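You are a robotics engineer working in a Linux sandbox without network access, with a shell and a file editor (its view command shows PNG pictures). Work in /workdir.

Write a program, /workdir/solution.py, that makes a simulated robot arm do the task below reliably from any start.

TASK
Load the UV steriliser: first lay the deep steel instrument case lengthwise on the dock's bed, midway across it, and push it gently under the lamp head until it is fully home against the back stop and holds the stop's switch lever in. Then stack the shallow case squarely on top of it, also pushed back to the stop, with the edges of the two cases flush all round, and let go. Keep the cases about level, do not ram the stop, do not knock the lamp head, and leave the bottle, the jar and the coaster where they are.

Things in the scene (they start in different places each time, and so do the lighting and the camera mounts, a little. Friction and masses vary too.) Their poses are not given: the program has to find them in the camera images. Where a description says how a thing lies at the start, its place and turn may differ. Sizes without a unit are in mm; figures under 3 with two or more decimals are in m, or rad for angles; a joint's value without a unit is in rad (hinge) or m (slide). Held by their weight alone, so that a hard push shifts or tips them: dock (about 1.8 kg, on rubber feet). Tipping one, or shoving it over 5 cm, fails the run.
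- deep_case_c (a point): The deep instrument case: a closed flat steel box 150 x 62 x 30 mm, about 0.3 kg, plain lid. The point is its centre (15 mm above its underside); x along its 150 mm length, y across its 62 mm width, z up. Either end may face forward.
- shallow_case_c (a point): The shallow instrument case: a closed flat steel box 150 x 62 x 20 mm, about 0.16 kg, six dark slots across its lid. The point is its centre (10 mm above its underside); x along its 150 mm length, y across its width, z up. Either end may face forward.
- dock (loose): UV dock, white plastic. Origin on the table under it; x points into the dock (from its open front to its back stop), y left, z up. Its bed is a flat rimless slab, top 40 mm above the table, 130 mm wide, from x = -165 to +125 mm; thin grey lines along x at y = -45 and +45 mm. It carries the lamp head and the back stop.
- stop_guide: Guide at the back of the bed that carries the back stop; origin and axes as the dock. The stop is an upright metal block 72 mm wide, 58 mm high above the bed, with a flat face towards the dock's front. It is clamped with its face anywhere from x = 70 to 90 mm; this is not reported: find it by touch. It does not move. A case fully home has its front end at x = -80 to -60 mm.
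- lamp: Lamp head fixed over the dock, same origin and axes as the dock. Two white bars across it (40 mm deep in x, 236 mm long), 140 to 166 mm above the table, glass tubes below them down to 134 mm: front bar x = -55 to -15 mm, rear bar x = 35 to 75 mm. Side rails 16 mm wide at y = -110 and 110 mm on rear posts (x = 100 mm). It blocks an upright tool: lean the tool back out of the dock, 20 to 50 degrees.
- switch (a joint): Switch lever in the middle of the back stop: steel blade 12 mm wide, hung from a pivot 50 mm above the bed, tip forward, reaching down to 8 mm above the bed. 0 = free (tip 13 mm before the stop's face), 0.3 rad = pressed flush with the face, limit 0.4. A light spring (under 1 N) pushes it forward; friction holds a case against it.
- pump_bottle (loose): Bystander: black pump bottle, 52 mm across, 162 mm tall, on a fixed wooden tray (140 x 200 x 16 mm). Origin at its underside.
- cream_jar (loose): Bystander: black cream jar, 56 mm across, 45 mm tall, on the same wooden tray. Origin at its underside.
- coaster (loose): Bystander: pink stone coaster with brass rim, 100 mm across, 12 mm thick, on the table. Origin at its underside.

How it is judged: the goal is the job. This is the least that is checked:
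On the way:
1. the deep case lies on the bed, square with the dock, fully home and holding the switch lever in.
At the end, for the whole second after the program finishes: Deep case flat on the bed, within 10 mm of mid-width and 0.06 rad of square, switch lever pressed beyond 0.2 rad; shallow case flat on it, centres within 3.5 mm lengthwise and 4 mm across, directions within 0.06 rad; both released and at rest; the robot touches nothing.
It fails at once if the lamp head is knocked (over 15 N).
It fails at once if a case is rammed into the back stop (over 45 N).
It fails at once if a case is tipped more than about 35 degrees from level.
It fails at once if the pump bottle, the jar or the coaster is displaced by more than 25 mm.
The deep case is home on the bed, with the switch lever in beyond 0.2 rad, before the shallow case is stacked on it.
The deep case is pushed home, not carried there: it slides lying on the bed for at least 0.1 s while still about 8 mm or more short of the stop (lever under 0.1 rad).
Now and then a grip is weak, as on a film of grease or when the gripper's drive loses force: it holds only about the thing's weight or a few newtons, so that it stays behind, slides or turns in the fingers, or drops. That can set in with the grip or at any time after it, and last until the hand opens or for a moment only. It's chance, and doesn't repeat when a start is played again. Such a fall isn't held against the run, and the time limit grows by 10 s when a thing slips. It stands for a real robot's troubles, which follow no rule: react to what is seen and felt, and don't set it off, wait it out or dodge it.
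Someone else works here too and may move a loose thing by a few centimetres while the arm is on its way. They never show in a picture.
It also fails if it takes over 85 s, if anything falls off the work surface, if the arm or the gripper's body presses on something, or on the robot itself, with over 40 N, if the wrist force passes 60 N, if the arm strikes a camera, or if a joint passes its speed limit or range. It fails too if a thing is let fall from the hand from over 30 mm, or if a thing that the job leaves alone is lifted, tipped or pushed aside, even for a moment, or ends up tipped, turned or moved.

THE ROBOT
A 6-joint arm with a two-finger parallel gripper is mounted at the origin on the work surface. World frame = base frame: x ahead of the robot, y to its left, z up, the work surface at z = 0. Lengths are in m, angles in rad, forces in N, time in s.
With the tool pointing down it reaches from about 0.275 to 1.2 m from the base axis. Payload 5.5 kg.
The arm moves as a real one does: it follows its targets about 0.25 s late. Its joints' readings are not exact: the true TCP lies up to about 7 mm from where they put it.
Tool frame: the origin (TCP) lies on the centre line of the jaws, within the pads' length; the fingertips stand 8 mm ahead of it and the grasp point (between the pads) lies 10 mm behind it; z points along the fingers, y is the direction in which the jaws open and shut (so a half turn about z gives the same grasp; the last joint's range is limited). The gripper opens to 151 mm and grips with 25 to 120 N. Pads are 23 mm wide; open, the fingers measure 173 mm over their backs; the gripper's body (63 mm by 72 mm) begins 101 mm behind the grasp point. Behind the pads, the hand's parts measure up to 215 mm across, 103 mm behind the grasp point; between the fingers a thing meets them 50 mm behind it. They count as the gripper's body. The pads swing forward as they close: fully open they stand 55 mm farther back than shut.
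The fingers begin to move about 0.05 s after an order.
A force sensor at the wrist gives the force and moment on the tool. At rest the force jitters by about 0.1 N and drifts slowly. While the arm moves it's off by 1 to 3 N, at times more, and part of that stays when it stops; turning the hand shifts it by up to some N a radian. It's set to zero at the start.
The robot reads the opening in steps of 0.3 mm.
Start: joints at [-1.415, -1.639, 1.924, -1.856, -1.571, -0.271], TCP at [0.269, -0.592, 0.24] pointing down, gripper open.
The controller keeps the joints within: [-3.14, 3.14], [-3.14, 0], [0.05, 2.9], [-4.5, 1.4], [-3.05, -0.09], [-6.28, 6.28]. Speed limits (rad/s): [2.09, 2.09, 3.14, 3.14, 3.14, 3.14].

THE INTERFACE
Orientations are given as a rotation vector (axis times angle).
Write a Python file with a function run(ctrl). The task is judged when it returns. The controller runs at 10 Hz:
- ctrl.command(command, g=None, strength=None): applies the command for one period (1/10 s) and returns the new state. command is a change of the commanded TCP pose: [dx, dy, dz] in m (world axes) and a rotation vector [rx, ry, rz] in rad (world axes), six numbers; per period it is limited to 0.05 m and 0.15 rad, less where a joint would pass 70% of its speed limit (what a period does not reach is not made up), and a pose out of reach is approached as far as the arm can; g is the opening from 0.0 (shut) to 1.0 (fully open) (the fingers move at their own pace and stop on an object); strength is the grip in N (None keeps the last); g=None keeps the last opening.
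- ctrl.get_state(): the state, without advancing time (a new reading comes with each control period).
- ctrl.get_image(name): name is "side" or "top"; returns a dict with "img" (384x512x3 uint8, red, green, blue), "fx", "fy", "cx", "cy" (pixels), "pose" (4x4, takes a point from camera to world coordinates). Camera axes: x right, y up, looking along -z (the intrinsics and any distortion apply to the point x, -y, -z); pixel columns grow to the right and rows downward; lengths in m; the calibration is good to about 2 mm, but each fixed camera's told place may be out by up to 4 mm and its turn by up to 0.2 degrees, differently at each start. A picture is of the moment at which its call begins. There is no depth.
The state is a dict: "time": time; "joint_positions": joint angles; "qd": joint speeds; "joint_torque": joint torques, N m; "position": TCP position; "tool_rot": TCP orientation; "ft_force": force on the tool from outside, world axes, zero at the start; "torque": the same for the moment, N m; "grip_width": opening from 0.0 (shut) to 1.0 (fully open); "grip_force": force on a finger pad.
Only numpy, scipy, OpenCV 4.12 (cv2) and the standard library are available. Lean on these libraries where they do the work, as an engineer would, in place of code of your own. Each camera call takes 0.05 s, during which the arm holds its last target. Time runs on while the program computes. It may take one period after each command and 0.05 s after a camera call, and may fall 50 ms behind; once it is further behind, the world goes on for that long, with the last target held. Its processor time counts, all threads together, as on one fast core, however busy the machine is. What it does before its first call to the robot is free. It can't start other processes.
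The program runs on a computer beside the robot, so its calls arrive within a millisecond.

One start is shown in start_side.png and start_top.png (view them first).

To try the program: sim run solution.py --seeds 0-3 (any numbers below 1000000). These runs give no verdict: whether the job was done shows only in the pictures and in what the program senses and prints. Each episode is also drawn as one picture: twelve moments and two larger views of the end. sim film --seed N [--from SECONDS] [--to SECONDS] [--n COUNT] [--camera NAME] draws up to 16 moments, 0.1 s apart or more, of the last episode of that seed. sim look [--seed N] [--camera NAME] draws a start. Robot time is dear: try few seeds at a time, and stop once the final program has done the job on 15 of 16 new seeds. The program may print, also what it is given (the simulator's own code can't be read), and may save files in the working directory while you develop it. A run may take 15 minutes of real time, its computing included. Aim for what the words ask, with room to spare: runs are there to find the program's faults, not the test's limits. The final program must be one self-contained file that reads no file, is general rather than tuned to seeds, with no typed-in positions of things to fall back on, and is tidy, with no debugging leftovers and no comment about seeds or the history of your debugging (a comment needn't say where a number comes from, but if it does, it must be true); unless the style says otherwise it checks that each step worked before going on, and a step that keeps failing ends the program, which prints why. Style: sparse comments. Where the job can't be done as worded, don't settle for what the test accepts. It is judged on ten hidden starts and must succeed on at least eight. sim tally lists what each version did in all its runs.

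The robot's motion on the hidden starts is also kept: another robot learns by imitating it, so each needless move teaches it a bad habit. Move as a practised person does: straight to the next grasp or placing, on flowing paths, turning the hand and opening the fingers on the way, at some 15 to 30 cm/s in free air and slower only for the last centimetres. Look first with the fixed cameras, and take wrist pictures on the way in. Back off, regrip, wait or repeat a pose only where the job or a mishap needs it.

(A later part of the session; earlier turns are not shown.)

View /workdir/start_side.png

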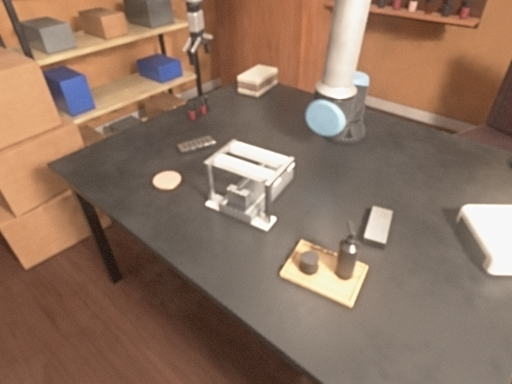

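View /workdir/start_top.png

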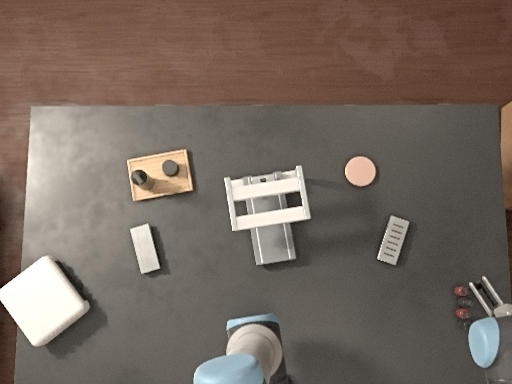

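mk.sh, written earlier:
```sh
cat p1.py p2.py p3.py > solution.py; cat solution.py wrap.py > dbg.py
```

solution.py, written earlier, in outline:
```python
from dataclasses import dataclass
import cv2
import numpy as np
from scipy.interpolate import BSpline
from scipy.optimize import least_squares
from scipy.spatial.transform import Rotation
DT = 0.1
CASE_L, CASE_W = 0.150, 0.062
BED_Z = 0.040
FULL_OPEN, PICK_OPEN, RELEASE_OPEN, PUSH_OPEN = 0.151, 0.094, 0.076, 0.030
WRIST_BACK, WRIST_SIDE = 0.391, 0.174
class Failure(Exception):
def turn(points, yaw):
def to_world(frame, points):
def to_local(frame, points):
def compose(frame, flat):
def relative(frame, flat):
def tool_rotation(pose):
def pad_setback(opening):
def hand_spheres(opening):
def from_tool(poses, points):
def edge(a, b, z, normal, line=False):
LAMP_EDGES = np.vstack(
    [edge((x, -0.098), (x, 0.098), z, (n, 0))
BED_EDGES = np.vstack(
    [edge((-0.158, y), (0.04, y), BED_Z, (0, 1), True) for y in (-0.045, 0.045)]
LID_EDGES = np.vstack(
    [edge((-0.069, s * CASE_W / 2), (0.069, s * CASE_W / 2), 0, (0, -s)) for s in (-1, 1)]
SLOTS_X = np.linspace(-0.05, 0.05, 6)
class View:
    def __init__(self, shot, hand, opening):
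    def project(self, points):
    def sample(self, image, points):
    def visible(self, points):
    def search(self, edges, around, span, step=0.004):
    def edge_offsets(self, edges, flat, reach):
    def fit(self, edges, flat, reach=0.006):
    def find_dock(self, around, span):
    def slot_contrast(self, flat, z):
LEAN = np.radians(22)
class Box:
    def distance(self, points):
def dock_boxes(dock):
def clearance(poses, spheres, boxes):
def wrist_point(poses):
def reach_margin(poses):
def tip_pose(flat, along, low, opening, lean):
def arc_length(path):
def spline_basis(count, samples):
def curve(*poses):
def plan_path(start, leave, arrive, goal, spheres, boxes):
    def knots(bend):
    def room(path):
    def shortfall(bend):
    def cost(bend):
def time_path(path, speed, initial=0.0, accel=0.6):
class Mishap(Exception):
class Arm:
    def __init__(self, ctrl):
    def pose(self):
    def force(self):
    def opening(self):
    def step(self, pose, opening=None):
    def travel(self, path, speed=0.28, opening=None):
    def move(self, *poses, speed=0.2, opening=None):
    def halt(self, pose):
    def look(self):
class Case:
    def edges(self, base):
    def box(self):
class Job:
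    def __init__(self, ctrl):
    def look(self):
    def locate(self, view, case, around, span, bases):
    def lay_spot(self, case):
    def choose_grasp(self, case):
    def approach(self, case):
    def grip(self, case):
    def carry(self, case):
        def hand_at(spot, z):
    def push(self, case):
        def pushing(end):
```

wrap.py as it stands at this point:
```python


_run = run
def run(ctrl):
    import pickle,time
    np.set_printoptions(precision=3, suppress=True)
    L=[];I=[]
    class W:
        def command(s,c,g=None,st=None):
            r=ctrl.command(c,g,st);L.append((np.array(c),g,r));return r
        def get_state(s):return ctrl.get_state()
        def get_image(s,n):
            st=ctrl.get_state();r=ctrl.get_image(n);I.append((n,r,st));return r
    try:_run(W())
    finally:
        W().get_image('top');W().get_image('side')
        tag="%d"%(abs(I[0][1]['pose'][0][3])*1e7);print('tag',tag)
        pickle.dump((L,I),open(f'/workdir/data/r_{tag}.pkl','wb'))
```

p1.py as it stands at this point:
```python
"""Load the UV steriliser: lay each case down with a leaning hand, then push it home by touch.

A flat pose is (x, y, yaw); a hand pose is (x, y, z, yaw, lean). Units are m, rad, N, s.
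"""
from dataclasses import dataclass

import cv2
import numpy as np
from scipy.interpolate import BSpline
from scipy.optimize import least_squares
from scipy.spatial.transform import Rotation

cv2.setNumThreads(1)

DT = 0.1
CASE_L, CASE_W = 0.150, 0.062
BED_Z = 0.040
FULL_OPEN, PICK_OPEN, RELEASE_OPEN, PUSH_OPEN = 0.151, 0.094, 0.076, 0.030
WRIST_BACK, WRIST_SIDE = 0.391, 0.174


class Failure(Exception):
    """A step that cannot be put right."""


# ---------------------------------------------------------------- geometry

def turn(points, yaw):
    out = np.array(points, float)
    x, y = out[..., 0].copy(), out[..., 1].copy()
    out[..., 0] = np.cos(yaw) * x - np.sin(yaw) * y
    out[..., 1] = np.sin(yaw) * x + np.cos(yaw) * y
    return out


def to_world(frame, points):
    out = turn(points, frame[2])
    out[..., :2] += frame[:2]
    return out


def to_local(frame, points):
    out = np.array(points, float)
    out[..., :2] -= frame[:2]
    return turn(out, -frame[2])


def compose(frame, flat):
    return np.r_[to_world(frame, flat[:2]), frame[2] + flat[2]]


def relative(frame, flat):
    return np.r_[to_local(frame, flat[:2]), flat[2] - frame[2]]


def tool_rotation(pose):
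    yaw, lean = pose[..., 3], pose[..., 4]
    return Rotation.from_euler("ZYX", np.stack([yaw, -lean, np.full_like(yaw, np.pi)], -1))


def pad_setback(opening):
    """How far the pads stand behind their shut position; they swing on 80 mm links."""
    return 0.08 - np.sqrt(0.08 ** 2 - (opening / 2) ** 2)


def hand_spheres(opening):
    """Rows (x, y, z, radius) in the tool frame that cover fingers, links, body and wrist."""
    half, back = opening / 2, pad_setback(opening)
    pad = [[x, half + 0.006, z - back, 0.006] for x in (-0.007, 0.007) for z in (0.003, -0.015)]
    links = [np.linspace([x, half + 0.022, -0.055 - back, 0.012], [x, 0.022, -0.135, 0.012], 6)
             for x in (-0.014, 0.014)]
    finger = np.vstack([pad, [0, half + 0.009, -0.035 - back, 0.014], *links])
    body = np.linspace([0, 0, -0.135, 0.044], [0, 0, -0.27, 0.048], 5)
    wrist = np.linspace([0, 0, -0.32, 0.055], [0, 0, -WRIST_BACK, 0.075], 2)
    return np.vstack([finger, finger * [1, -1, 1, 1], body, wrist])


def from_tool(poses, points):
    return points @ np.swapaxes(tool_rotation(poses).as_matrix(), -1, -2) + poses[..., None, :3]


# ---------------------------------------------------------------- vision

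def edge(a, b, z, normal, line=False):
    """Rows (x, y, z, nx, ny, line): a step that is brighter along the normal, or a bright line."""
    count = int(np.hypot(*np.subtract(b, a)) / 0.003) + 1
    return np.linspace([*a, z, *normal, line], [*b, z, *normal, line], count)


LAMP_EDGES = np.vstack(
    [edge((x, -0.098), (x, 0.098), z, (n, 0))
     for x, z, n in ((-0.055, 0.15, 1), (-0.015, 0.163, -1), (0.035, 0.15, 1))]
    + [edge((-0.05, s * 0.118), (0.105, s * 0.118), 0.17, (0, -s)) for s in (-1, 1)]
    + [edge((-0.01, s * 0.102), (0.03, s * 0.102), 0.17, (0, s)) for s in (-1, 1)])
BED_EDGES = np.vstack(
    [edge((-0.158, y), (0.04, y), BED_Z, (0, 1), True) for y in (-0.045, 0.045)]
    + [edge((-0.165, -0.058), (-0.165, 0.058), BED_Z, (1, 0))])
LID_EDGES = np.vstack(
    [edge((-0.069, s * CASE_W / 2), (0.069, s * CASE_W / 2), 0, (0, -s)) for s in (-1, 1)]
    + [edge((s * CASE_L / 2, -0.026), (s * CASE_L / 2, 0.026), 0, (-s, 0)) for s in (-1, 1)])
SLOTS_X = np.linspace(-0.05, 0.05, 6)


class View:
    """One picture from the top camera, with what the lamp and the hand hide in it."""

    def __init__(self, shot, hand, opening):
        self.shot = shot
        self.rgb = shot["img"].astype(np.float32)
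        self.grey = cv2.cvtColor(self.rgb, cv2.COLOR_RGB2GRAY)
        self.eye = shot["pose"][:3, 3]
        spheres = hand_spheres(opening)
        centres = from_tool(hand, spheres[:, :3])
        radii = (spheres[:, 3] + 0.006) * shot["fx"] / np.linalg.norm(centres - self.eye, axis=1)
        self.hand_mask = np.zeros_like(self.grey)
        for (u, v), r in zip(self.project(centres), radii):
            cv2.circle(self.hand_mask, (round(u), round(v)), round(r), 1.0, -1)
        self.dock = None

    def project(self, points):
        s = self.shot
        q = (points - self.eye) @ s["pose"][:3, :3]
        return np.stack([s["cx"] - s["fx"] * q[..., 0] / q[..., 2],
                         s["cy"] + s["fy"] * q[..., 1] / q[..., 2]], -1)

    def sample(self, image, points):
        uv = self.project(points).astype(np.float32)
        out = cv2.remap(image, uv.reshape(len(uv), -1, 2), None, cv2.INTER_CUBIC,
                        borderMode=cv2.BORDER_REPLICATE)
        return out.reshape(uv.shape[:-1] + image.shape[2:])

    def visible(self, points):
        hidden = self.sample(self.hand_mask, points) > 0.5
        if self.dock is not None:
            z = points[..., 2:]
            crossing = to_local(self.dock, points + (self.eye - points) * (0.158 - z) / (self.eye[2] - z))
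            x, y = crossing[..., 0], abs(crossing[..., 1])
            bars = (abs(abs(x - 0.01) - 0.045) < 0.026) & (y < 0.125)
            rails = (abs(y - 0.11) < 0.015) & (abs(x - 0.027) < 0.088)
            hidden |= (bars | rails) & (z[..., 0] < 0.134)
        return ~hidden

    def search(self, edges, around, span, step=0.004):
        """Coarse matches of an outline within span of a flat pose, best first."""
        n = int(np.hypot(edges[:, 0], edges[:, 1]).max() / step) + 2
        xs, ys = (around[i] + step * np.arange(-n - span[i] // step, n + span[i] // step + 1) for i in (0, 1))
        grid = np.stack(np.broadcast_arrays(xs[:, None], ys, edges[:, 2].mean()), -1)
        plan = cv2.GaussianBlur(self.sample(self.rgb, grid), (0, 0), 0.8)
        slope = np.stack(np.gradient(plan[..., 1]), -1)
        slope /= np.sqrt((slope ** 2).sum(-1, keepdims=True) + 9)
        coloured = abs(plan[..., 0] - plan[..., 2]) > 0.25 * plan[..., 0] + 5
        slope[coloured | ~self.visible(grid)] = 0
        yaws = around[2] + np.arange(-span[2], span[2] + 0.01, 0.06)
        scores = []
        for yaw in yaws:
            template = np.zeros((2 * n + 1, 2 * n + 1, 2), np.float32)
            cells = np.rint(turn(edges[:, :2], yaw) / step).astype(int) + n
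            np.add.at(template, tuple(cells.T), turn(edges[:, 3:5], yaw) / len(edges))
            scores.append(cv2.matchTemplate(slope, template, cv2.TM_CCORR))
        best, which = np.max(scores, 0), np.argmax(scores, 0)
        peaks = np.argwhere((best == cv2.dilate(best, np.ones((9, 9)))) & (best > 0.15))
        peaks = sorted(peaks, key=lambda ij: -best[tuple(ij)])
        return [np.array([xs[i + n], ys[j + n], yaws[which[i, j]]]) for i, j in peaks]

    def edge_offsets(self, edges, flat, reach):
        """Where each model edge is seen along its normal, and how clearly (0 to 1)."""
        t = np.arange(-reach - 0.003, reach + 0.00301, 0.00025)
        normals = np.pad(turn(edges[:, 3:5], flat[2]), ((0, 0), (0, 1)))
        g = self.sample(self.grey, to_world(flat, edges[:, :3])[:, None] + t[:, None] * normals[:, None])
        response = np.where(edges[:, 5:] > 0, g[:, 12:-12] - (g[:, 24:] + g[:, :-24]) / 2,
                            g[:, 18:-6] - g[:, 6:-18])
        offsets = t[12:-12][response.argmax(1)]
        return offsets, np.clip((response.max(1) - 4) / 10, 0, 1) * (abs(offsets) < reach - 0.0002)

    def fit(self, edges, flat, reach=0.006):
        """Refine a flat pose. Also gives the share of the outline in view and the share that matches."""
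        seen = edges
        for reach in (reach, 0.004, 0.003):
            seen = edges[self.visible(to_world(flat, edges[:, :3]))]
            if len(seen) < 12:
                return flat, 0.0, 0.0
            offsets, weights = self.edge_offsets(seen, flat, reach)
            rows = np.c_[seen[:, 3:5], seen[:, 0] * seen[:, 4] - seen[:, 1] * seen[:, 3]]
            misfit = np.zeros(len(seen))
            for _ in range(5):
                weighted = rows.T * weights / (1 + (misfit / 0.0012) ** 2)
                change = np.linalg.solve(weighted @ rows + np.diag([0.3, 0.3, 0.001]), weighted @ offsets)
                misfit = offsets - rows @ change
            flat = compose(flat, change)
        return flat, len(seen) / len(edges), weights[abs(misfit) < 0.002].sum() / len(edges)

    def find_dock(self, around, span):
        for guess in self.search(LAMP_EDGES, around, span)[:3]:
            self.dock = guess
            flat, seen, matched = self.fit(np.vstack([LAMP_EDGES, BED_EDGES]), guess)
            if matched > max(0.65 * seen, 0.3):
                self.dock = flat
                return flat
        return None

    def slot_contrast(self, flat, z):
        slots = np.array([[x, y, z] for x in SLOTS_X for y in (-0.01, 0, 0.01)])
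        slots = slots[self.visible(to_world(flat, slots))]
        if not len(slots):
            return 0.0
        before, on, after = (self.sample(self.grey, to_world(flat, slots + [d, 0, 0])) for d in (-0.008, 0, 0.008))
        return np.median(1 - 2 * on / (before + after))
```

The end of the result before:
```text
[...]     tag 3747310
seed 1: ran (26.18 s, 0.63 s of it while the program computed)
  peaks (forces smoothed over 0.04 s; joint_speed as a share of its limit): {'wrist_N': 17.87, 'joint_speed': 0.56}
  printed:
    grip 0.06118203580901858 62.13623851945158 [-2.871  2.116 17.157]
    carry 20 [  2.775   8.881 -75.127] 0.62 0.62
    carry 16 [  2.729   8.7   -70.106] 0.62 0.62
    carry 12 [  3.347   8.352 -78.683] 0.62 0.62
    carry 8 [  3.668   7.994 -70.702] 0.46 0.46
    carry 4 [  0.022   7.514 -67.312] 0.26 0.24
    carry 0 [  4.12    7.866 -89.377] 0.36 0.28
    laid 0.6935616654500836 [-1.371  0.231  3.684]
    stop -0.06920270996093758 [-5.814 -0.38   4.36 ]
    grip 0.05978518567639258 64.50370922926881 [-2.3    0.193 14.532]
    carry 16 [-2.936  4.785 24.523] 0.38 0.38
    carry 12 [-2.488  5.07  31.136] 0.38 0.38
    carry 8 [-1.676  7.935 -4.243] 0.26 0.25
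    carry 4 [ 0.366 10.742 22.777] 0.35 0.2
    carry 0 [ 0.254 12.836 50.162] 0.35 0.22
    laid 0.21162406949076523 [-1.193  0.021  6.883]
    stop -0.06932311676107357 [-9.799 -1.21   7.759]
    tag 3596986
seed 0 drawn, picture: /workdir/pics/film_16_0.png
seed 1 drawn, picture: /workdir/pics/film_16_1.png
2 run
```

```bash
cd /workdir; cat > show.py <<'E'
import sys,pickle
from solution import *
np.set_printoptions(precision=2,suppress=True,linewidth=200)
def load(tag):return pickle.load(open(f'data/r_{tag}.pkl','rb'))
def hp(s):
    y,p,_=Rotation.from_rotvec(s['tool_rot']).as_euler('ZYX');return np.r_[s['position'],y,-p]
if __name__=='__main__':
    L,I=load(sys.argv[1]);t0,t1=map(float,sys.argv[2:4])
    if 'l' in sys.argv[4]:
        p=I[0][2]['position'].copy()
        for c,g,s in L:
            p+=c[:3]
            if t0<=s['time']<=t1:print('%.2f'%s['time'],(p*1e3).round(1),(s['position']*1e3).round(1),s['ft_force'].round(1),s['torque'],'%.1f %.0f'%(s['grip_width']*151,s['grip_force']))
    if 'i' in sys.argv[4]:
        o=[]
        for n,r,s in I:
            if t0<=s['time']<=t1:
                v=View(r,hp(s),.06);uv=v.project(s['position']+[.04,0,0])
                im=cv2.resize(cv2.getRectSubPix(r['img'],(80,80),tuple(np.round(uv)+.5))[...,::-1],None,fx=4,fy=4,interpolation=cv2.INTER_CUBIC)
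                o.append(cv2.putText(im,'%.1f'%s['time'],(3,20),0,.6,(0,255,255),2))
        o+=[o[0]*0]*(-len(o)%5)
        cv2.imwrite('z.png',np.vstack([np.hstack(o[i:i+5]) for i in range(0,len(o),5)]))
E
python3 show.py 3596986 0 40 i; python3 show.py 3596986 3.4 13.2 l
```

View /workdir/z.png

View /workdir/pics/film_16_0.png

```text
3.43 [ 452.3 -158.8   25.8] [ 444.6 -164.2   42.1] [0.7 0.8 0.6] [0.11 1.16 0.04] 93.9 0
3.53 [ 453.9 -158.7   22. ] [ 448.  -161.7   35.1] [-1.1  1.  -0.6] [0.08 1.19 0.03] 93.9 0
3.63 [ 454.8 -158.6   19.9] [ 450.6 -160.2   29.3] [ 0.7  0.6 -1.2] [0.08 1.18 0.01] 93.9 0
3.73 [ 455.6 -158.6   17.9] [ 452.5 -159.4   25. ] [ 0.4  1.  -0.6] [0.06 1.18 0.02] 93.9 0
3.88 [ 455.6 -158.6   17.9] [ 454.4 -158.9   20.8] [ 0.1  0.7 -0.5] [0.05 1.17 0.02] 87.7 0
3.98 [ 455.6 -158.6   17.9] [ 455.  -158.9   19.4] [-0.2  0.1  0.4] [-0.21  1.16 -0.1 ] 71.8 0
4.08 [ 455.6 -158.6   17.9] [ 456.1 -159.4   19.6] [-2.3  2.2 13.4] [0.72 0.25 0.24] 61.2 62
4.18 [ 455.6 -158.6   19.9] [ 456.4 -159.6   19.5] [-2.9  2.1 17.2] [ 0.83 -0.07  0.25] 61.2 62
4.28 [ 455.6 -158.4   24.6] [ 456.2 -159.4   19.8] [ 1.  -0.   2.7] [-0.16  0.54 -0.13] 60.9 62
4.43 [ 455.8 -156.    34.4] [ 455.3 -158.2   21.7] [-0.1  0.3 -4.3] [ 0.07  1.92 -0.01] 60.9 63
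4.53 [ 456.5 -148.5   45.3] [ 455.4 -157.1   26.1] [ 0.4  0.1 -4.4] [-0.01  1.97 -0.03] 60.9 63
4.63 [ 457.8 -134.8   54.1] [ 455.8 -153.9   33.2] [ 1.4 -0.4 -3.9] [-0.11  1.91 -0.08] 60.9 63
4.73 [ 459.6 -114.1   60.3] [ 456.7 -146.7   41.6] [ 0.6 -0.5 -2.7] [-0.17  1.89 -0.1 ] 60.9 63
4.88 [461.7 -90.6  64. ] [ 458.6 -128.8   52.4] [ 0.2 -0.8 -3.1] [-0.09  1.85 -0.06] 60.9 63
4.98 [463.9 -67.   67. ] [ 460.1 -113.7   57.4] [-0.9 -1.5 -2.1] [-0.13  1.87 -0.07] 60.9 63
5.08 [466.  -43.3  69.8] [462.  -94.8  61.4] [-0.9  0.8 -3.6] [-0.1   1.87 -0.04] 60.9 63
5.18 [468.1 -19.7  72.2] [464.  -73.6  64.9] [ 0.3  0.1 -2.4] [-0.07  1.86 -0.01] 60.9 63
5.33 [470.3   4.   74.3] [466.8 -42.4  68.9] [-0.9 -0.1 -3.6] [-0.06  1.88  0.01] 60.9 63
5.43 [472.4  27.7  76. ] [468.5 -23.2  71. ] [ 0.2 -0.2 -5.1] [-0.19  1.87 -0.03] 60.9 63
5.53 [474.6  51.5  77.4] [470.4  -2.3  72.9] [ 0.8  0.3 -3. ] [-0.21  1.86 -0.01] 60.9 63
5.63 [476.7  75.3  78.5] [472.5  19.8  74.6] [ 0.8  1.5 -3.4] [-0.23  1.85 -0.01] 60.9 63
5.78 [479.   96.   79.1] [475.2  51.6  76.6] [ 0.4  1.2 -4.5] [-0.19  1.85  0.03] 60.9 63
5.88 [481.5 111.2  78.9] [476.8  69.9  77.5] [-0.2  0.9 -4. ] [-0.22  1.85  0.03] 60.9 63
5.98 [484.2 121.3  78. ] [478.8  87.1  78. ] [-2.1 -0.1 -4. ] [-0.16  1.84  0.05] 60.9 63
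6.08 [487.2 128.8  76.7] [480.9 101.9  78. ] [ 1.3  0.5 -2.9] [-0.16  1.84  0.07] 60.9 63
6.23 [490.7 133.8  74.8] [484.3 117.9  77. ] [-0.5  2.1 -3.4] [-0.19  1.84  0.05] 60.9 63
6.33 [493.9 136.4  72.8] [486.7 125.   76. ] [-0.5  1.  -4.3] [-0.22  1.84  0.04] 60.9 63
6.43 [495.9 137.2  71.5] [489.4 130.1  74.7] [ 0.5  1.7 -3.4] [-0.23  1.83  0.05] 60.9 63
6.53 [496.8 137.4  70.9] [492.  133.5  73.2] [ 0.6  0.9 -3.8] [-0.25  1.81  0.03] 60.9 63
6.68 [497.6 133.6  70.3] [494.6 135.9  71.5] [-0.1  0.8 -3.6] [-0.22  1.81  0.05] 60.9 63
6.78 [498.2 130.2  66.8] [495.8 135.4  70.7] [-0.2  1.1 -3.5] [-0.25  1.81  0.04] 60.9 63
6.88 [498.4 129.6  63.9] [496.7 133.7  69.1] [ 0.5  0.9 -3.6] [-0.31  1.81  0.01] 60.9 63
6.98 [498.4 129.6  62.9] [497.3 131.9  66.9] [ 0.4  0.6 -3.6] [-0.35  1.82 -0.  ] 60.9 63
7.08 [498.4 129.6  62.4] [497.6 130.8  65. ] [ 0.3  0.4 -3.5] [-0.34  1.84  0.  ] 60.9 63
7.18 [498.4 129.6  61.9] [497.7 130.2  63.5] [-0.4  0.6 -4. ] [-0.33  1.84  0.01] 60.9 63
7.28 [498.4 129.6  61.4] [497.8 129.9  62.6] [ 0.   0.1 -3.4] [-0.28  1.78  0.02] 60.9 63
7.38 [498.4 129.6  60.9] [497.9 129.8  61.9] [-0.3  0.3 -2.6] [-0.26  1.71  0.01] 60.9 63
7.48 [498.4 129.6  60.4] [498.  129.7  61.3] [-0.4  0.5 -2.4] [-0.24  1.66  0.02] 60.9 63
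7.58 [498.4 129.6  59.9] [498.  129.7  60.8] [-0.6  0.5 -2.1] [-0.23  1.6   0.02] 60.9 63
7.68 [498.4 129.6  59.4] [498.3 129.6  60.6] [-1.4  0.2  3.7] [0.05 1.27 0.08] 60.9 64
7.78 [498.4 129.6  61.1] [498.4 129.6  60.3] [-0.1  0.3  0.8] [-0.18  1.16  0.02] 67.3 0
7.88 [498.4 129.6  61.1] [498.4 129.6  60.4] [0.2 0.6 0.4] [-0.2   1.15  0.01] 76.0 0
7.98 [495.7 129.1  61.1] [498.3 129.6  60.7] [0.4 0.4 0.7] [-0.19  1.12  0.02] 76.0 0
8.08 [487.7 127.7  60.9] [497.3 129.4  60.9] [0.5 0.8 0.8] [-0.18  1.07  0.01] 76.0 0
8.18 [474.4 125.3  60.7] [493.7 128.7  61.1] [1.2 0.7 0.1] [-0.17  1.03  0.01] 76.0 0
8.28 [460.  122.7  60.4] [486.3 127.3  61.1] [-0.1  1.1  0.7] [-0.17  1.06  0.01] 76.0 0
8.38 [450.  120.9  60.2] [476.  125.3  61.1] [-0.1  0.5  1.3] [-0.2   1.13  0.02] 76.0 0
8.48 [442.  119.4  60.1] [465.1 123.3  61.1] [ 0.5  1.2 -0.5] [-0.21  1.18  0.  ] 76.0 0
8.58 [435.8 118.3  59.9] [455.2 121.5  60.9] [ 0.1  1.3 -0.4] [-0.21  1.21  0.01] 76.0 0
8.68 [431.4 117.5  59.9] [446.7 120.1  60.7] [ 0.   0.5 -0.6] [-0.22  1.21  0.01] 76.0 0
8.78 [428.9 117.1  59.8] [439.9 118.9  60.4] [ 0.4  0.8 -0.3] [-0.21  1.21  0.02] 76.0 0
8.88 [427.8 116.9  59.8] [434.9 118.   60.2] [-0.4  0.1  0.2] [-0.21  1.2   0.02] 76.0 0
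8.98 [427.8 116.9  59.8] [431.6 117.5  60.1] [-0.2  0.6 -0.3] [-0.21  1.21  0.01] 69.6 0
9.08 [427.8 116.9  59.8] [429.7 117.2  59.9] [ 0.4  0.3 -0.2] [-0.2   1.19  0.01] 53.6 0
9.18 [427.8 116.9  59.8] [428.7 117.   59.8] [0.4 0.4 0.2] [-0.2   1.16  0.  ] 37.7 0
9.28 [427.8 116.9  59.8] [428.3 116.9  59.8] [0.4 0.7 0.2] [-0.2   1.16  0.01] 29.9 0
9.38 [430.8 117.4  59.8] [428.1 117.   59.8] [-0.2  0.6  0.2] [-0.2   1.2   0.02] 29.9 0
9.48 [436.7 118.5  59.8] [429.1 117.1  59.8] [-0.1  0.6  0. ] [-0.2   1.22  0.  ] 29.9 0
9.58 [443.6 119.7  59.8] [431.8 117.6  59.8] [-0.4  1.3  0.9] [-0.2   1.21  0.02] 29.9 0
9.68 [450.5 121.   59.8] [436.3 118.3  60. ] [0.4 0.3 0.4] [-0.21  1.19  0.02] 29.9 0
9.78 [457.4 122.2  59.8] [442.  119.3  60. ] [-0.5 -0.   1. ] [-0.2   1.17  0.  ] 29.9 0
9.88 [464.2 123.4  59.8] [448.3 120.4  60.1] [-3.4 -0.3  1.4] [-0.49  2.35 -0.11] 29.9 2
9.98 [471.1 124.7  59.8] [454.8 121.6  60. ] [-0.9  0.5 -0.4] [-0.35  1.51 -0.05] 29.9 1
10.08 [477.  125.8  59.8] [461.5 122.8  60. ] [0.5 0.1 0.1] [-0.31  1.42 -0.04] 29.9 0
10.18 [481.5 126.6  59.8] [468. 124.  60.] [-0.1  0.8  1.2] [-0.3   1.37 -0.02] 29.9 0
10.28 [484.8 127.2  59.8] [473.7 125.   60. ] [ 0.3 -0.4  0.6] [-0.29  1.33 -0.03] 29.9 0
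10.38 [487.3 127.6  59.8] [478.6 125.9  60. ] [-0.1  0.3  0.8] [-0.23  1.33  0.01] 29.9 0
10.48 [489.1 127.9  59.8] [482.4 126.7  59.9] [0.2 0.4 1.2] [-0.22  1.32  0.02] 29.9 0
10.58 [490.5 128.2  59.8] [485.4 127.2  59.9] [-0.4  0.9  0.8] [-0.23  1.33  0.01] 29.9 0
10.68 [491.6 128.4  59.8] [487.7 127.6  59.8] [-0.9 -0.   1. ] [-0.23  1.32  0.02] 29.9 0
10.78 [492.4 128.5  59.8] [489.4 128.   59.8] [-0.5  1.   0.8] [-0.22  1.32  0.01] 29.9 0
10.88 [493.2 128.7  59.8] [490.7 128.2  59.8] [-0.5  0.4  1. ] [-0.23  1.34  0.01] 29.9 0
10.98 [494.  128.8  59.8] [491.8 128.4  59.8] [-0.5  0.4  1.2] [-0.23  1.34  0.02] 29.9 0
11.08 [494.7 128.9  59.8] [492.8 128.6  59.8] [-1.   0.6  1.4] [-0.24  1.35  0.02] 29.9 0
11.18 [495.5 129.1  59.8] [493.6 128.7  59.8] [-0.8  0.5  1.1] [-0.23  1.38  0.01] 29.9 1
11.28 [496.3 129.2  59.8] [494.4 128.9  59.8] [-0.9  0.3  1. ] [-0.23  1.39  0.01] 29.9 1
11.38 [497.1 129.4  59.8] [495.2 129.   59.8] [-0.7  0.3  1.2] [-0.24  1.38  0.01] 29.9 1
11.48 [497.9 129.5  59.8] [496.  129.2  59.8] [-0.8  0.2  1. ] [-0.23  1.39  0.01] 29.9 1
11.58 [498.7 129.7  59.8] [496.8 129.3  59.8] [-0.8  0.3  1.1] [-0.24  1.39  0.01] 29.9 1
11.68 [499.5 129.8  59.8] [497.6 129.4  59.8] [-1.1 -0.2  0.9] [-0.24  1.39  0.02] 29.9 1
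11.78 [500.3 129.9  59.8] [498.4 129.6  59.8] [-0.8  0.3  0.7] [-0.24  1.4   0.01] 29.9 1
11.88 [501.  130.1  59.8] [499.1 129.7  59.8] [-1.2  0.2  1.2] [-0.25  1.4   0.01] 29.9 1
11.98 [501.8 130.2  59.8] [500.  129.9  59.8] [-0.8 -0.3  1. ] [-0.24  1.41  0.01] 29.9 1
12.08 [502.6 130.4  59.8] [500.7 130.   59.8] [-0.8 -0.   0.8] [-0.23  1.4   0.01] 29.9 1
12.18 [503.4 130.5  59.8] [501.5 130.2  59.8] [-1.   0.1  1.3] [-0.23  1.41  0.01] 29.9 1
12.28 [504.2 130.7  59.8] [502.3 130.3  59.8] [-1.1  0.2  1.2] [-0.24  1.4   0.01] 29.9 1
12.38 [505.  130.8  59.8] [503.1 130.5  59.8] [-1.1  0.   1.2] [-0.24  1.42  0.01] 29.9 1
12.48 [505.8 130.9  59.8] [503.9 130.6  59.8] [-1.5  0.3  1.7] [-0.23  1.41  0.  ] 29.9 1
12.58 [506.6 131.1  59.8] [504.7 130.7  59.8] [-1.1  0.6  1.6] [-0.25  1.4   0.02] 29.9 1
12.68 [507.3 131.2  59.8] [505.4 130.9  59.8] [-5.4  0.   4.6] [-0.36  2.48  0.05] 29.9 3
12.78 [504.4 130.7  59.8] [505.9 130.9  59.7] [-9.3 -0.5  8.1] [-0.45  3.28  0.07] 29.9 5
12.88 [499.1 130.   62.1] [505.4 130.9  59.7] [0.3 0.8 0.5] [-0.18  1.1   0.  ] 36.3 0
12.98 [488.5 130.2  66.6] [503.1 130.6  60.7] [ 1.  -0.2  0.4] [-0.21  1.09  0.  ] 52.2 0
13.08 [477.9 134.7  70.8] [497.7 130.5  62.9] [ 0.3  1.2 -0.1] [-0.26  1.11 -0.02] 68.4 0
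13.18 [470.3 144.   73.5] [490.  132.1  66.1] [0.1 0.6 0.9] [-0.31  1.16 -0.02] 84.4 0
```

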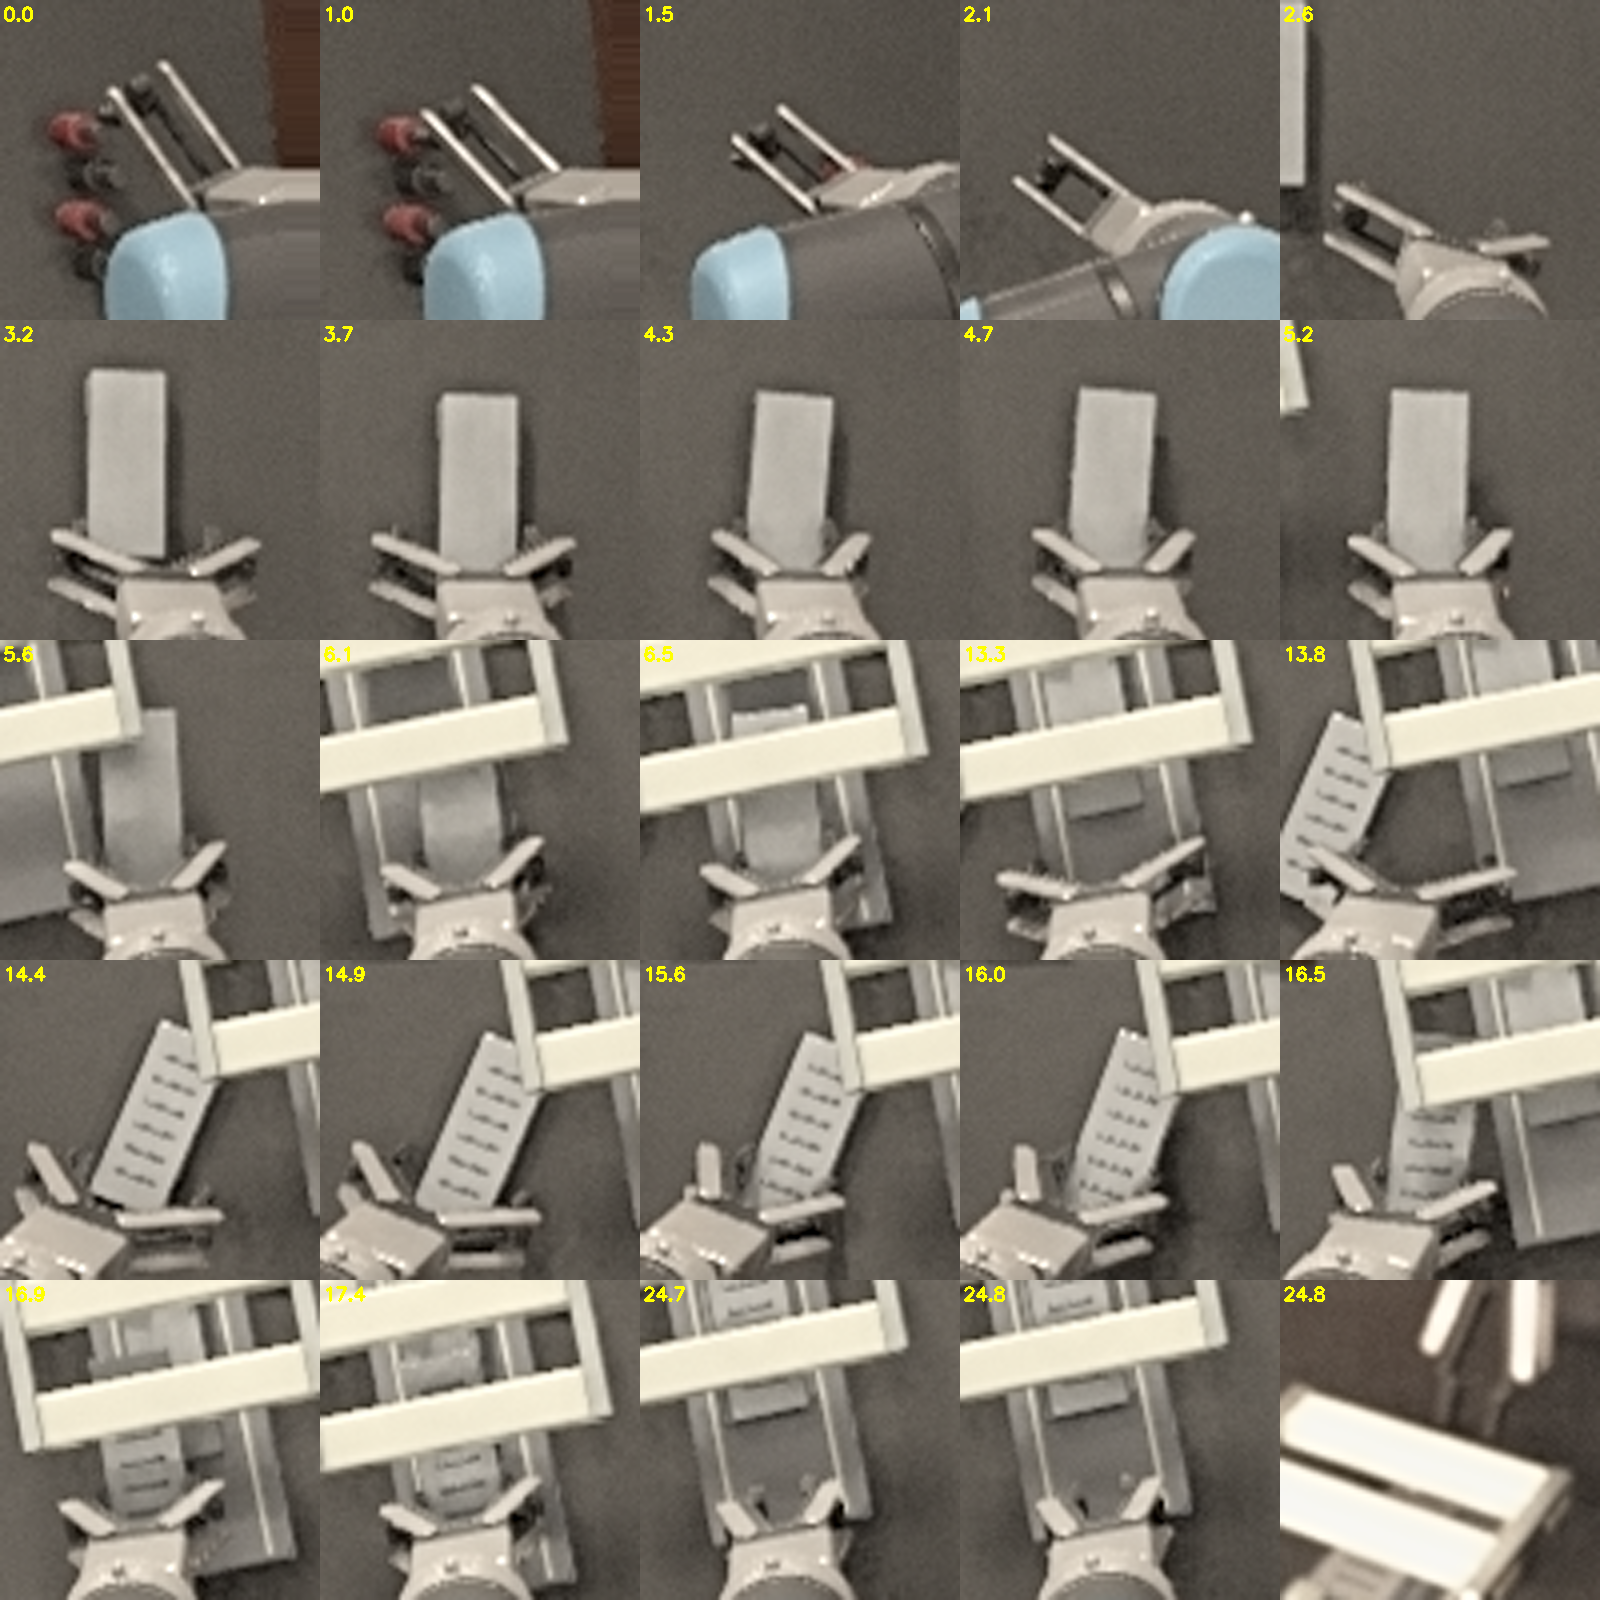

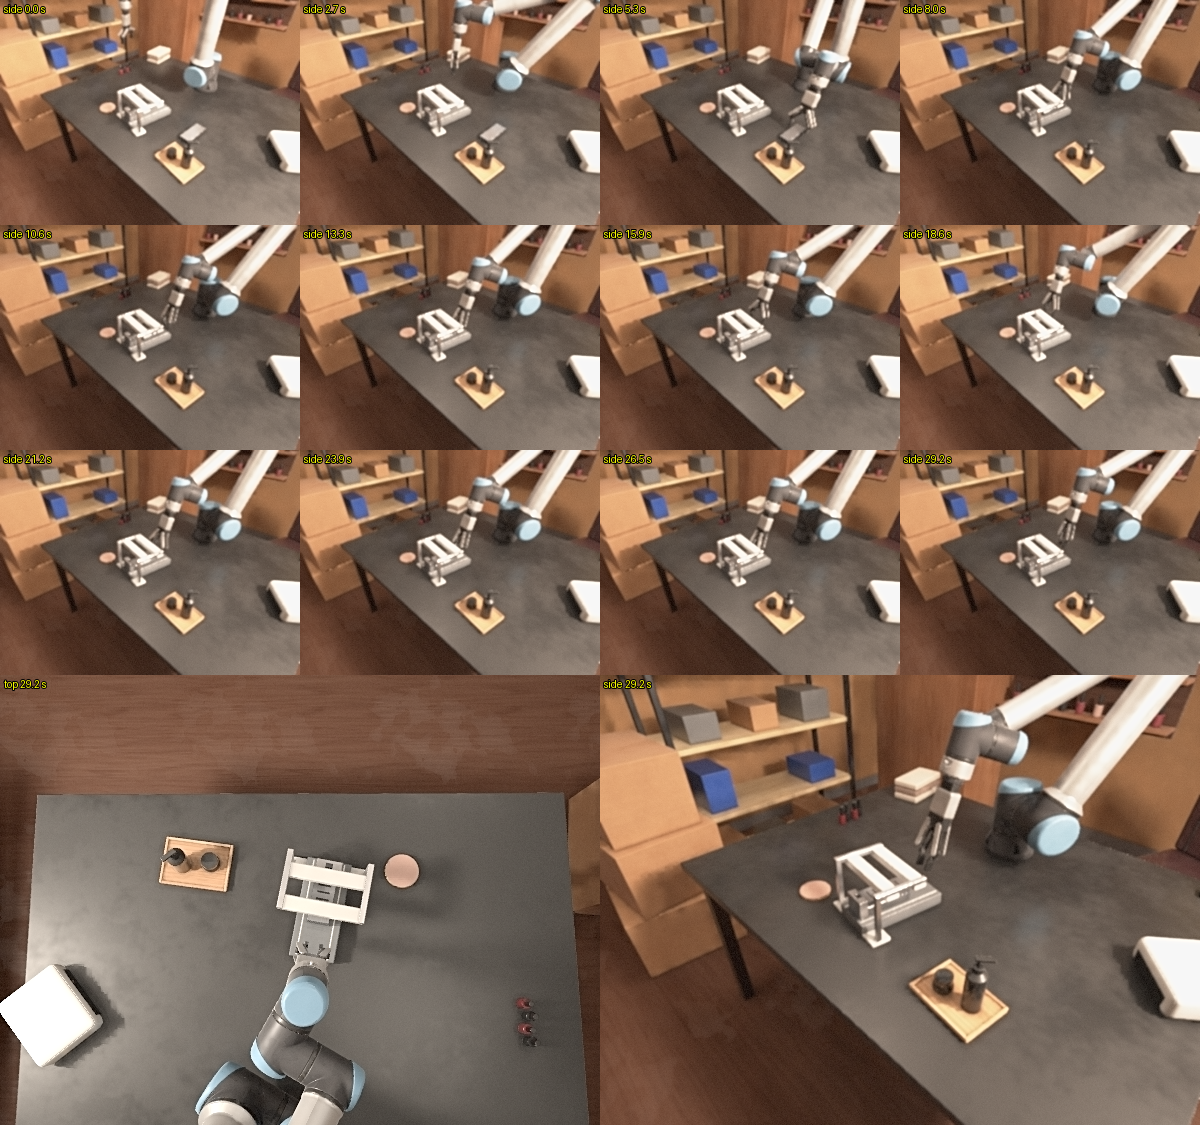

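```bash
cd /workdir; cat > t3.py <<'E'
from show import *
o=[];o2=[]
for tag in(3596986,3747310):
    L,I=load(tag);d=None
    for n,r,s in I[:-2]:
        h=hp(s);v=View(r,h,s['grip_width']*.151);d=v.find_dock([.6,0,0],[.2,.3,.4])
        if h[2]<.024 or (abs(to_local(d,h[:3])[1])<.02 and s['grip_force']>9):
            Z,Y=np.meshgrid(np.arange(0,-.2,-.0005),np.arange(.1,-.1,-.0005),indexing='ij')
            P=from_tool(h,np.stack([Z*0+.024,Y,Z],-1).reshape(-1,3)).reshape(400,400,3)
            im=v.sample(v.rgb,P).clip(0,255).astype(np.uint8)[...,::-1].copy();im[::40,::4]=(0,255,0);im[::4,::40]=(0,255,0)
            o.append(cv2.putText(im,'%.1f w%.0f'%(s['time'],s['grip_width']*151),(3,20),0,.6,(0,255,255),2))
        if s['time']>10 and (h[2]<.018 or s['grip_width']<.25) and s['grip_force']<9:
            X,Y=np.meshgrid(np.arange(.1,-.13,-.0005),np.arange(.1,-.1,-.0005),indexing='ij')
            im=v.sample(v.rgb,to_world(d,np.stack([X,Y,X*0+(.07 if h[2]<.03 else .09)],-1))).clip(0,255).astype(np.uint8)[...,::-1].copy();im[::8,[138,200,262]]=(0,255,0);o2.append(im)
o+=[o[0]*0]*(-len(o)%4)
cv2.imwrite('z.png',np.vstack([np.hstack(o[i:i+4]) for i in range(0,len(o),4)]));cv2.imwrite('z2.png',np.hstack(o2))
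E
sed -i 's/h\[2\]<.018/h[2]<.028/; s/h\[2\]<.024/h[2]<.027/' t3.py; python3 t3.py
```

View /workdir/z.png

View /workdir/z2.png

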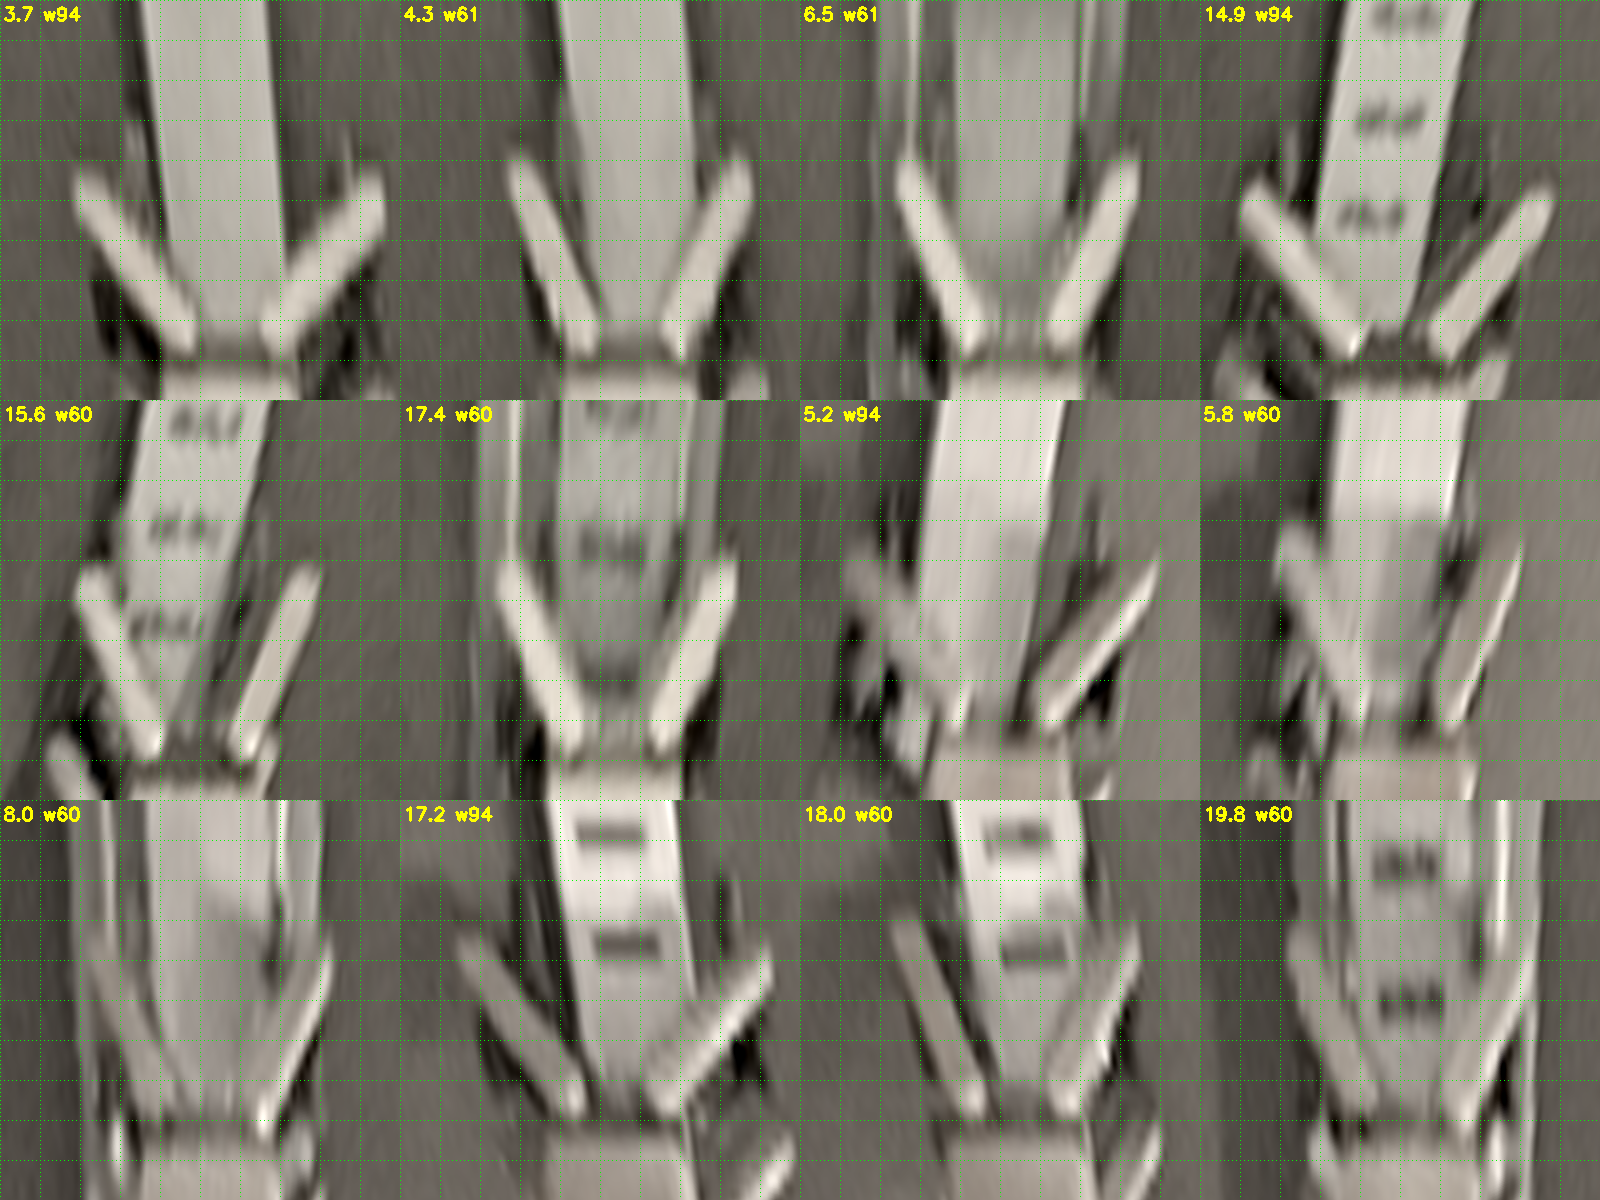

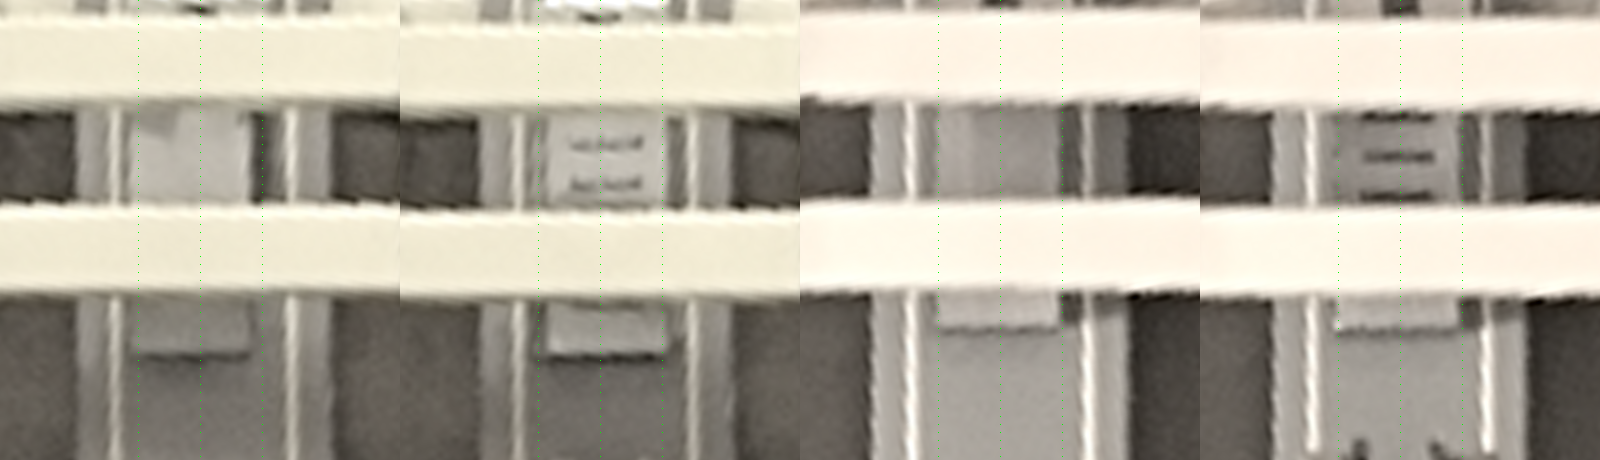

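```bash
cd /workdir; python3 - <<'E'
s=open('p1.py').read()
s=s.replace('''SLOTS_X = np.linspace(-0.05, 0.05, 6)
''','''SLOTS_X = np.linspace(-0.05, 0.05, 6)


def link_edges(hand, opening):
    """Outline of the bright covers on the front of the finger links, in the hand's flat frame."""
    swing = np.arcsin(opening / 0.16)
    rotation = tool_rotation(hand * [0, 0, 0, 0, 1])
    edges = []
    for s in (-1, 1):
        along = np.array([0, s * np.sin(swing), np.cos(swing)])
        across = np.cross([0.009, 0, 0], along)
        corners = [[0.022, s * 0.0195, -0.141] + a * along + b * across
                   for a, b in ((0.01, 1), (0.094, 1), (0.094, -1), (0.01, -1))]
        corners = rotation.apply(corners) + [0, 0, hand[2]]
        for a, b, count in zip(corners, corners[1:], (16, 5, 16)):
            normal = turn(b[:2] - a[:2], np.pi / 2)
            normal *= np.sign(normal @ (corners.mean(0) - a)[:2]) / np.linalg.norm(normal)
            edges.append(np.linspace([*a, *normal, 0], [*b, *normal, 0], count)[1:-1])
    return np.vstack(edges)
''')
open('p1.py','w').write(s)
E
sh mk.sh; cat > t4.py <<'E'
from show import *
for tag in sys.argv[1:]:
    L,I=load(tag);print(tag)
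    for n,r,s in I[:-2]:
        h=hp(s);w=s['grip_width']*.151;v=View(r,h,w);v.hand_mask*=0
        e=link_edges(h,w);f0=h[[0,1,3]]
        g=v.search(e,f0,[.02,.02,0],.002)
        if not g: continue
        f,a,b=v.fit(e,g[0],.004)
        print('%.1f'%s['time'],h,'%.0f'%(w*1e3),(g[0]-f0)*1e3,(f-f0)*1e3,round(b,2))
E
python3 t4.py 3596986 3747310
```

```text
3596986
2.1 [ 0.34 -0.4   0.16 -0.71  0.15] 94 [ 18. -16.   0.] [ 13.92 -15.19  90.3 ] 0.29
2.6 [ 0.39 -0.28  0.12 -0.29  0.3 ] 94 [-4. 16.  0.] [-6.15 11.48 14.33] 0.82
3.2 [ 0.43 -0.18  0.07 -0.07  0.37] 94 [-8. 10.  0.] [-7.77 10.7  27.93] 0.89
3.7 [ 0.45 -0.16  0.03 -0.04  0.38] 94 [-8. 12.  0.] [-8.23 10.74 23.23] 0.82
4.3 [ 0.46 -0.16  0.02 -0.04  0.39] 61 [-10.  12.   0.] [-9.77 10.85 44.72] 0.84
4.7 [ 0.46 -0.15  0.04 -0.04  0.38] 61 [-10.  10.   0.] [-9.41 10.69 28.2 ] 0.92
5.2 [ 0.46 -0.07  0.06  0.02  0.38] 61 [-8. 10.  0.] [-9.85 10.15 20.17] 0.84
5.6 [0.47 0.02 0.07 0.11 0.38] 61 [-8. 10.  0.] [-9.71  8.24 40.69] 0.95
6.1 [0.48 0.1  0.08 0.16 0.38] 61 [-8.  8.  0.] [-10.31   8.56   6.26] 0.9
6.5 [0.49 0.13 0.07 0.18 0.38] 61 [-10.   8.   0.] [-10.56   7.9   26.29] 0.92
13.3 [0.48 0.14 0.07 0.15 0.38] 94 [-8.  8.  0.] [-8.61  9.07  3.64] 0.79
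13.8 [ 0.46  0.22  0.07 -0.13  0.37] 94 [-8.  8.  0.] [-8.47  9.06  3.45] 0.91
14.4 [ 0.45  0.31  0.06 -0.37  0.38] 94 [-10.   8.   0.] [-10.4    6.98  30.99] 0.89
14.9 [ 0.46  0.32  0.02 -0.4   0.38] 94 [-10.   8.   0.] [-10.45   7.7   25.3 ] 0.92
15.6 [ 0.47  0.32  0.02 -0.4   0.38] 60 [-10.   8.   0.] [-11.22  11.37   1.14] 0.87
16.0 [ 0.46  0.31  0.06 -0.37  0.38] 60 [-10.  10.   0.] [-10.39  10.5  -11.23] 0.9
16.5 [ 0.47  0.24  0.09 -0.14  0.37] 60 [-10.  10.   0.] [ -9.77  10.62 -21.56] 0.9
16.9 [0.49 0.16 0.1  0.12 0.38] 60 [-8.  8.  0.] [ -9.72   9.75 -13.84] 0.81
17.4 [0.5  0.13 0.1  0.17 0.38] 60 [-10.   8.   0.] [-10.22   7.93  29.61] 0.89
24.7 [0.45 0.12 0.12 0.18 0.34] 30 [-10.   8.   0.] [-13.29   8.54 -10.16] 0.73
3747310
1.9 [ 0.31 -0.43  0.2  -1.04  0.04] 94 [-14.  -4.   0.] [-14.89  -2.54  38.6 ] 0.38
2.5 [ 0.35 -0.29  0.18 -0.85  0.1 ] 94 [-8. -4.  0.] [-6.57 -7.58 25.33] 0.21
3.0 [ 0.38 -0.16  0.15 -0.61  0.19] 94 [-18. -10.   0.] [-17.56  -8.22 -17.78] 0.49
3.6 [ 0.41 -0.03  0.13 -0.36  0.28] 94 [0. 8. 0.] [  0.34  12.84 -16.29] 0.69
4.1 [ 0.44  0.1   0.11 -0.18  0.34] 94 [-4.  4.  0.] [ -3.09   7.09 -11.26] 0.57
4.7 [ 0.48  0.22  0.07 -0.08  0.38] 94 [-2.  6.  0.] [-2.14  3.5  25.15] 0.72
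5.2 [ 0.5   0.26  0.03 -0.06  0.38] 94 [-4.  2.  0.] [-4.46  0.31 34.3 ] 0.52
5.8 [ 0.51  0.26  0.02 -0.05  0.39] 60 [-2.  8.  0.] [-3.51  2.24 47.66] 0.56
6.2 [ 0.5   0.25  0.04 -0.06  0.38] 60 [-4.  6.  0.] [-4.14  4.88  4.27] 0.68
6.7 [ 0.51  0.18  0.06 -0.09  0.38] 60 [-6.  4.  0.] [-4.85  2.28 54.92] 0.78
7.1 [ 0.51  0.08  0.07 -0.15  0.38] 60 [-6.  4.  0.] [-5.52  4.27 -1.08] 0.61
7.6 [ 0.51 -0.    0.08 -0.19  0.38] 60 [-4.  6.  0.] [-4.78  3.3  68.82] 0.87
8.0 [ 0.52 -0.03  0.07 -0.2   0.38] 60 [-4.  6.  0.] [-4.73  4.   60.79] 0.88
15.6 [ 0.51 -0.05  0.07 -0.19  0.38] 94 [-4. 10.  0.] [ -3.12  14.2  -42.03] 0.71
16.1 [ 0.45 -0.14  0.07 -0.09  0.38] 94 [-4.  8.  0.] [-3.91 11.15 -7.43] 0.67
16.7 [ 0.41 -0.22  0.06 -0.02  0.38] 94 [-2.  6.  0.] [-2.81  7.83 -2.22] 0.69
17.2 [ 0.42 -0.23  0.02 -0.01  0.38] 94 [-4.  6.  0.] [-3.5  10.66 -8.12] 0.74
18.0 [ 0.42 -0.23  0.02 -0.01  0.38] 60 [-6.  8.  0.] [ -5.8    6.82 -10.95] 0.73
18.4 [ 0.43 -0.22  0.07 -0.03  0.38] 60 [-6.  6.  0.] [-4.46  5.04 19.66] 0.81
18.9 [ 0.47 -0.15  0.09 -0.11  0.38] 60 [-6.  6.  0.] [-3.93  4.97 30.02] 0.82
19.3 [ 0.51 -0.07  0.1  -0.18  0.38] 60 [-4.  6.  0.] [-3.63  3.82 53.22] 0.85
19.8 [ 0.53 -0.05  0.1  -0.2   0.38] 60 [-4.  6.  0.] [-4.04  4.4  27.74] 0.79
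27.7 [ 0.48 -0.03  0.12 -0.2   0.34] 30 [-8.  8.  0.] [-6.5   5.86 29.5 ] 0.75
```

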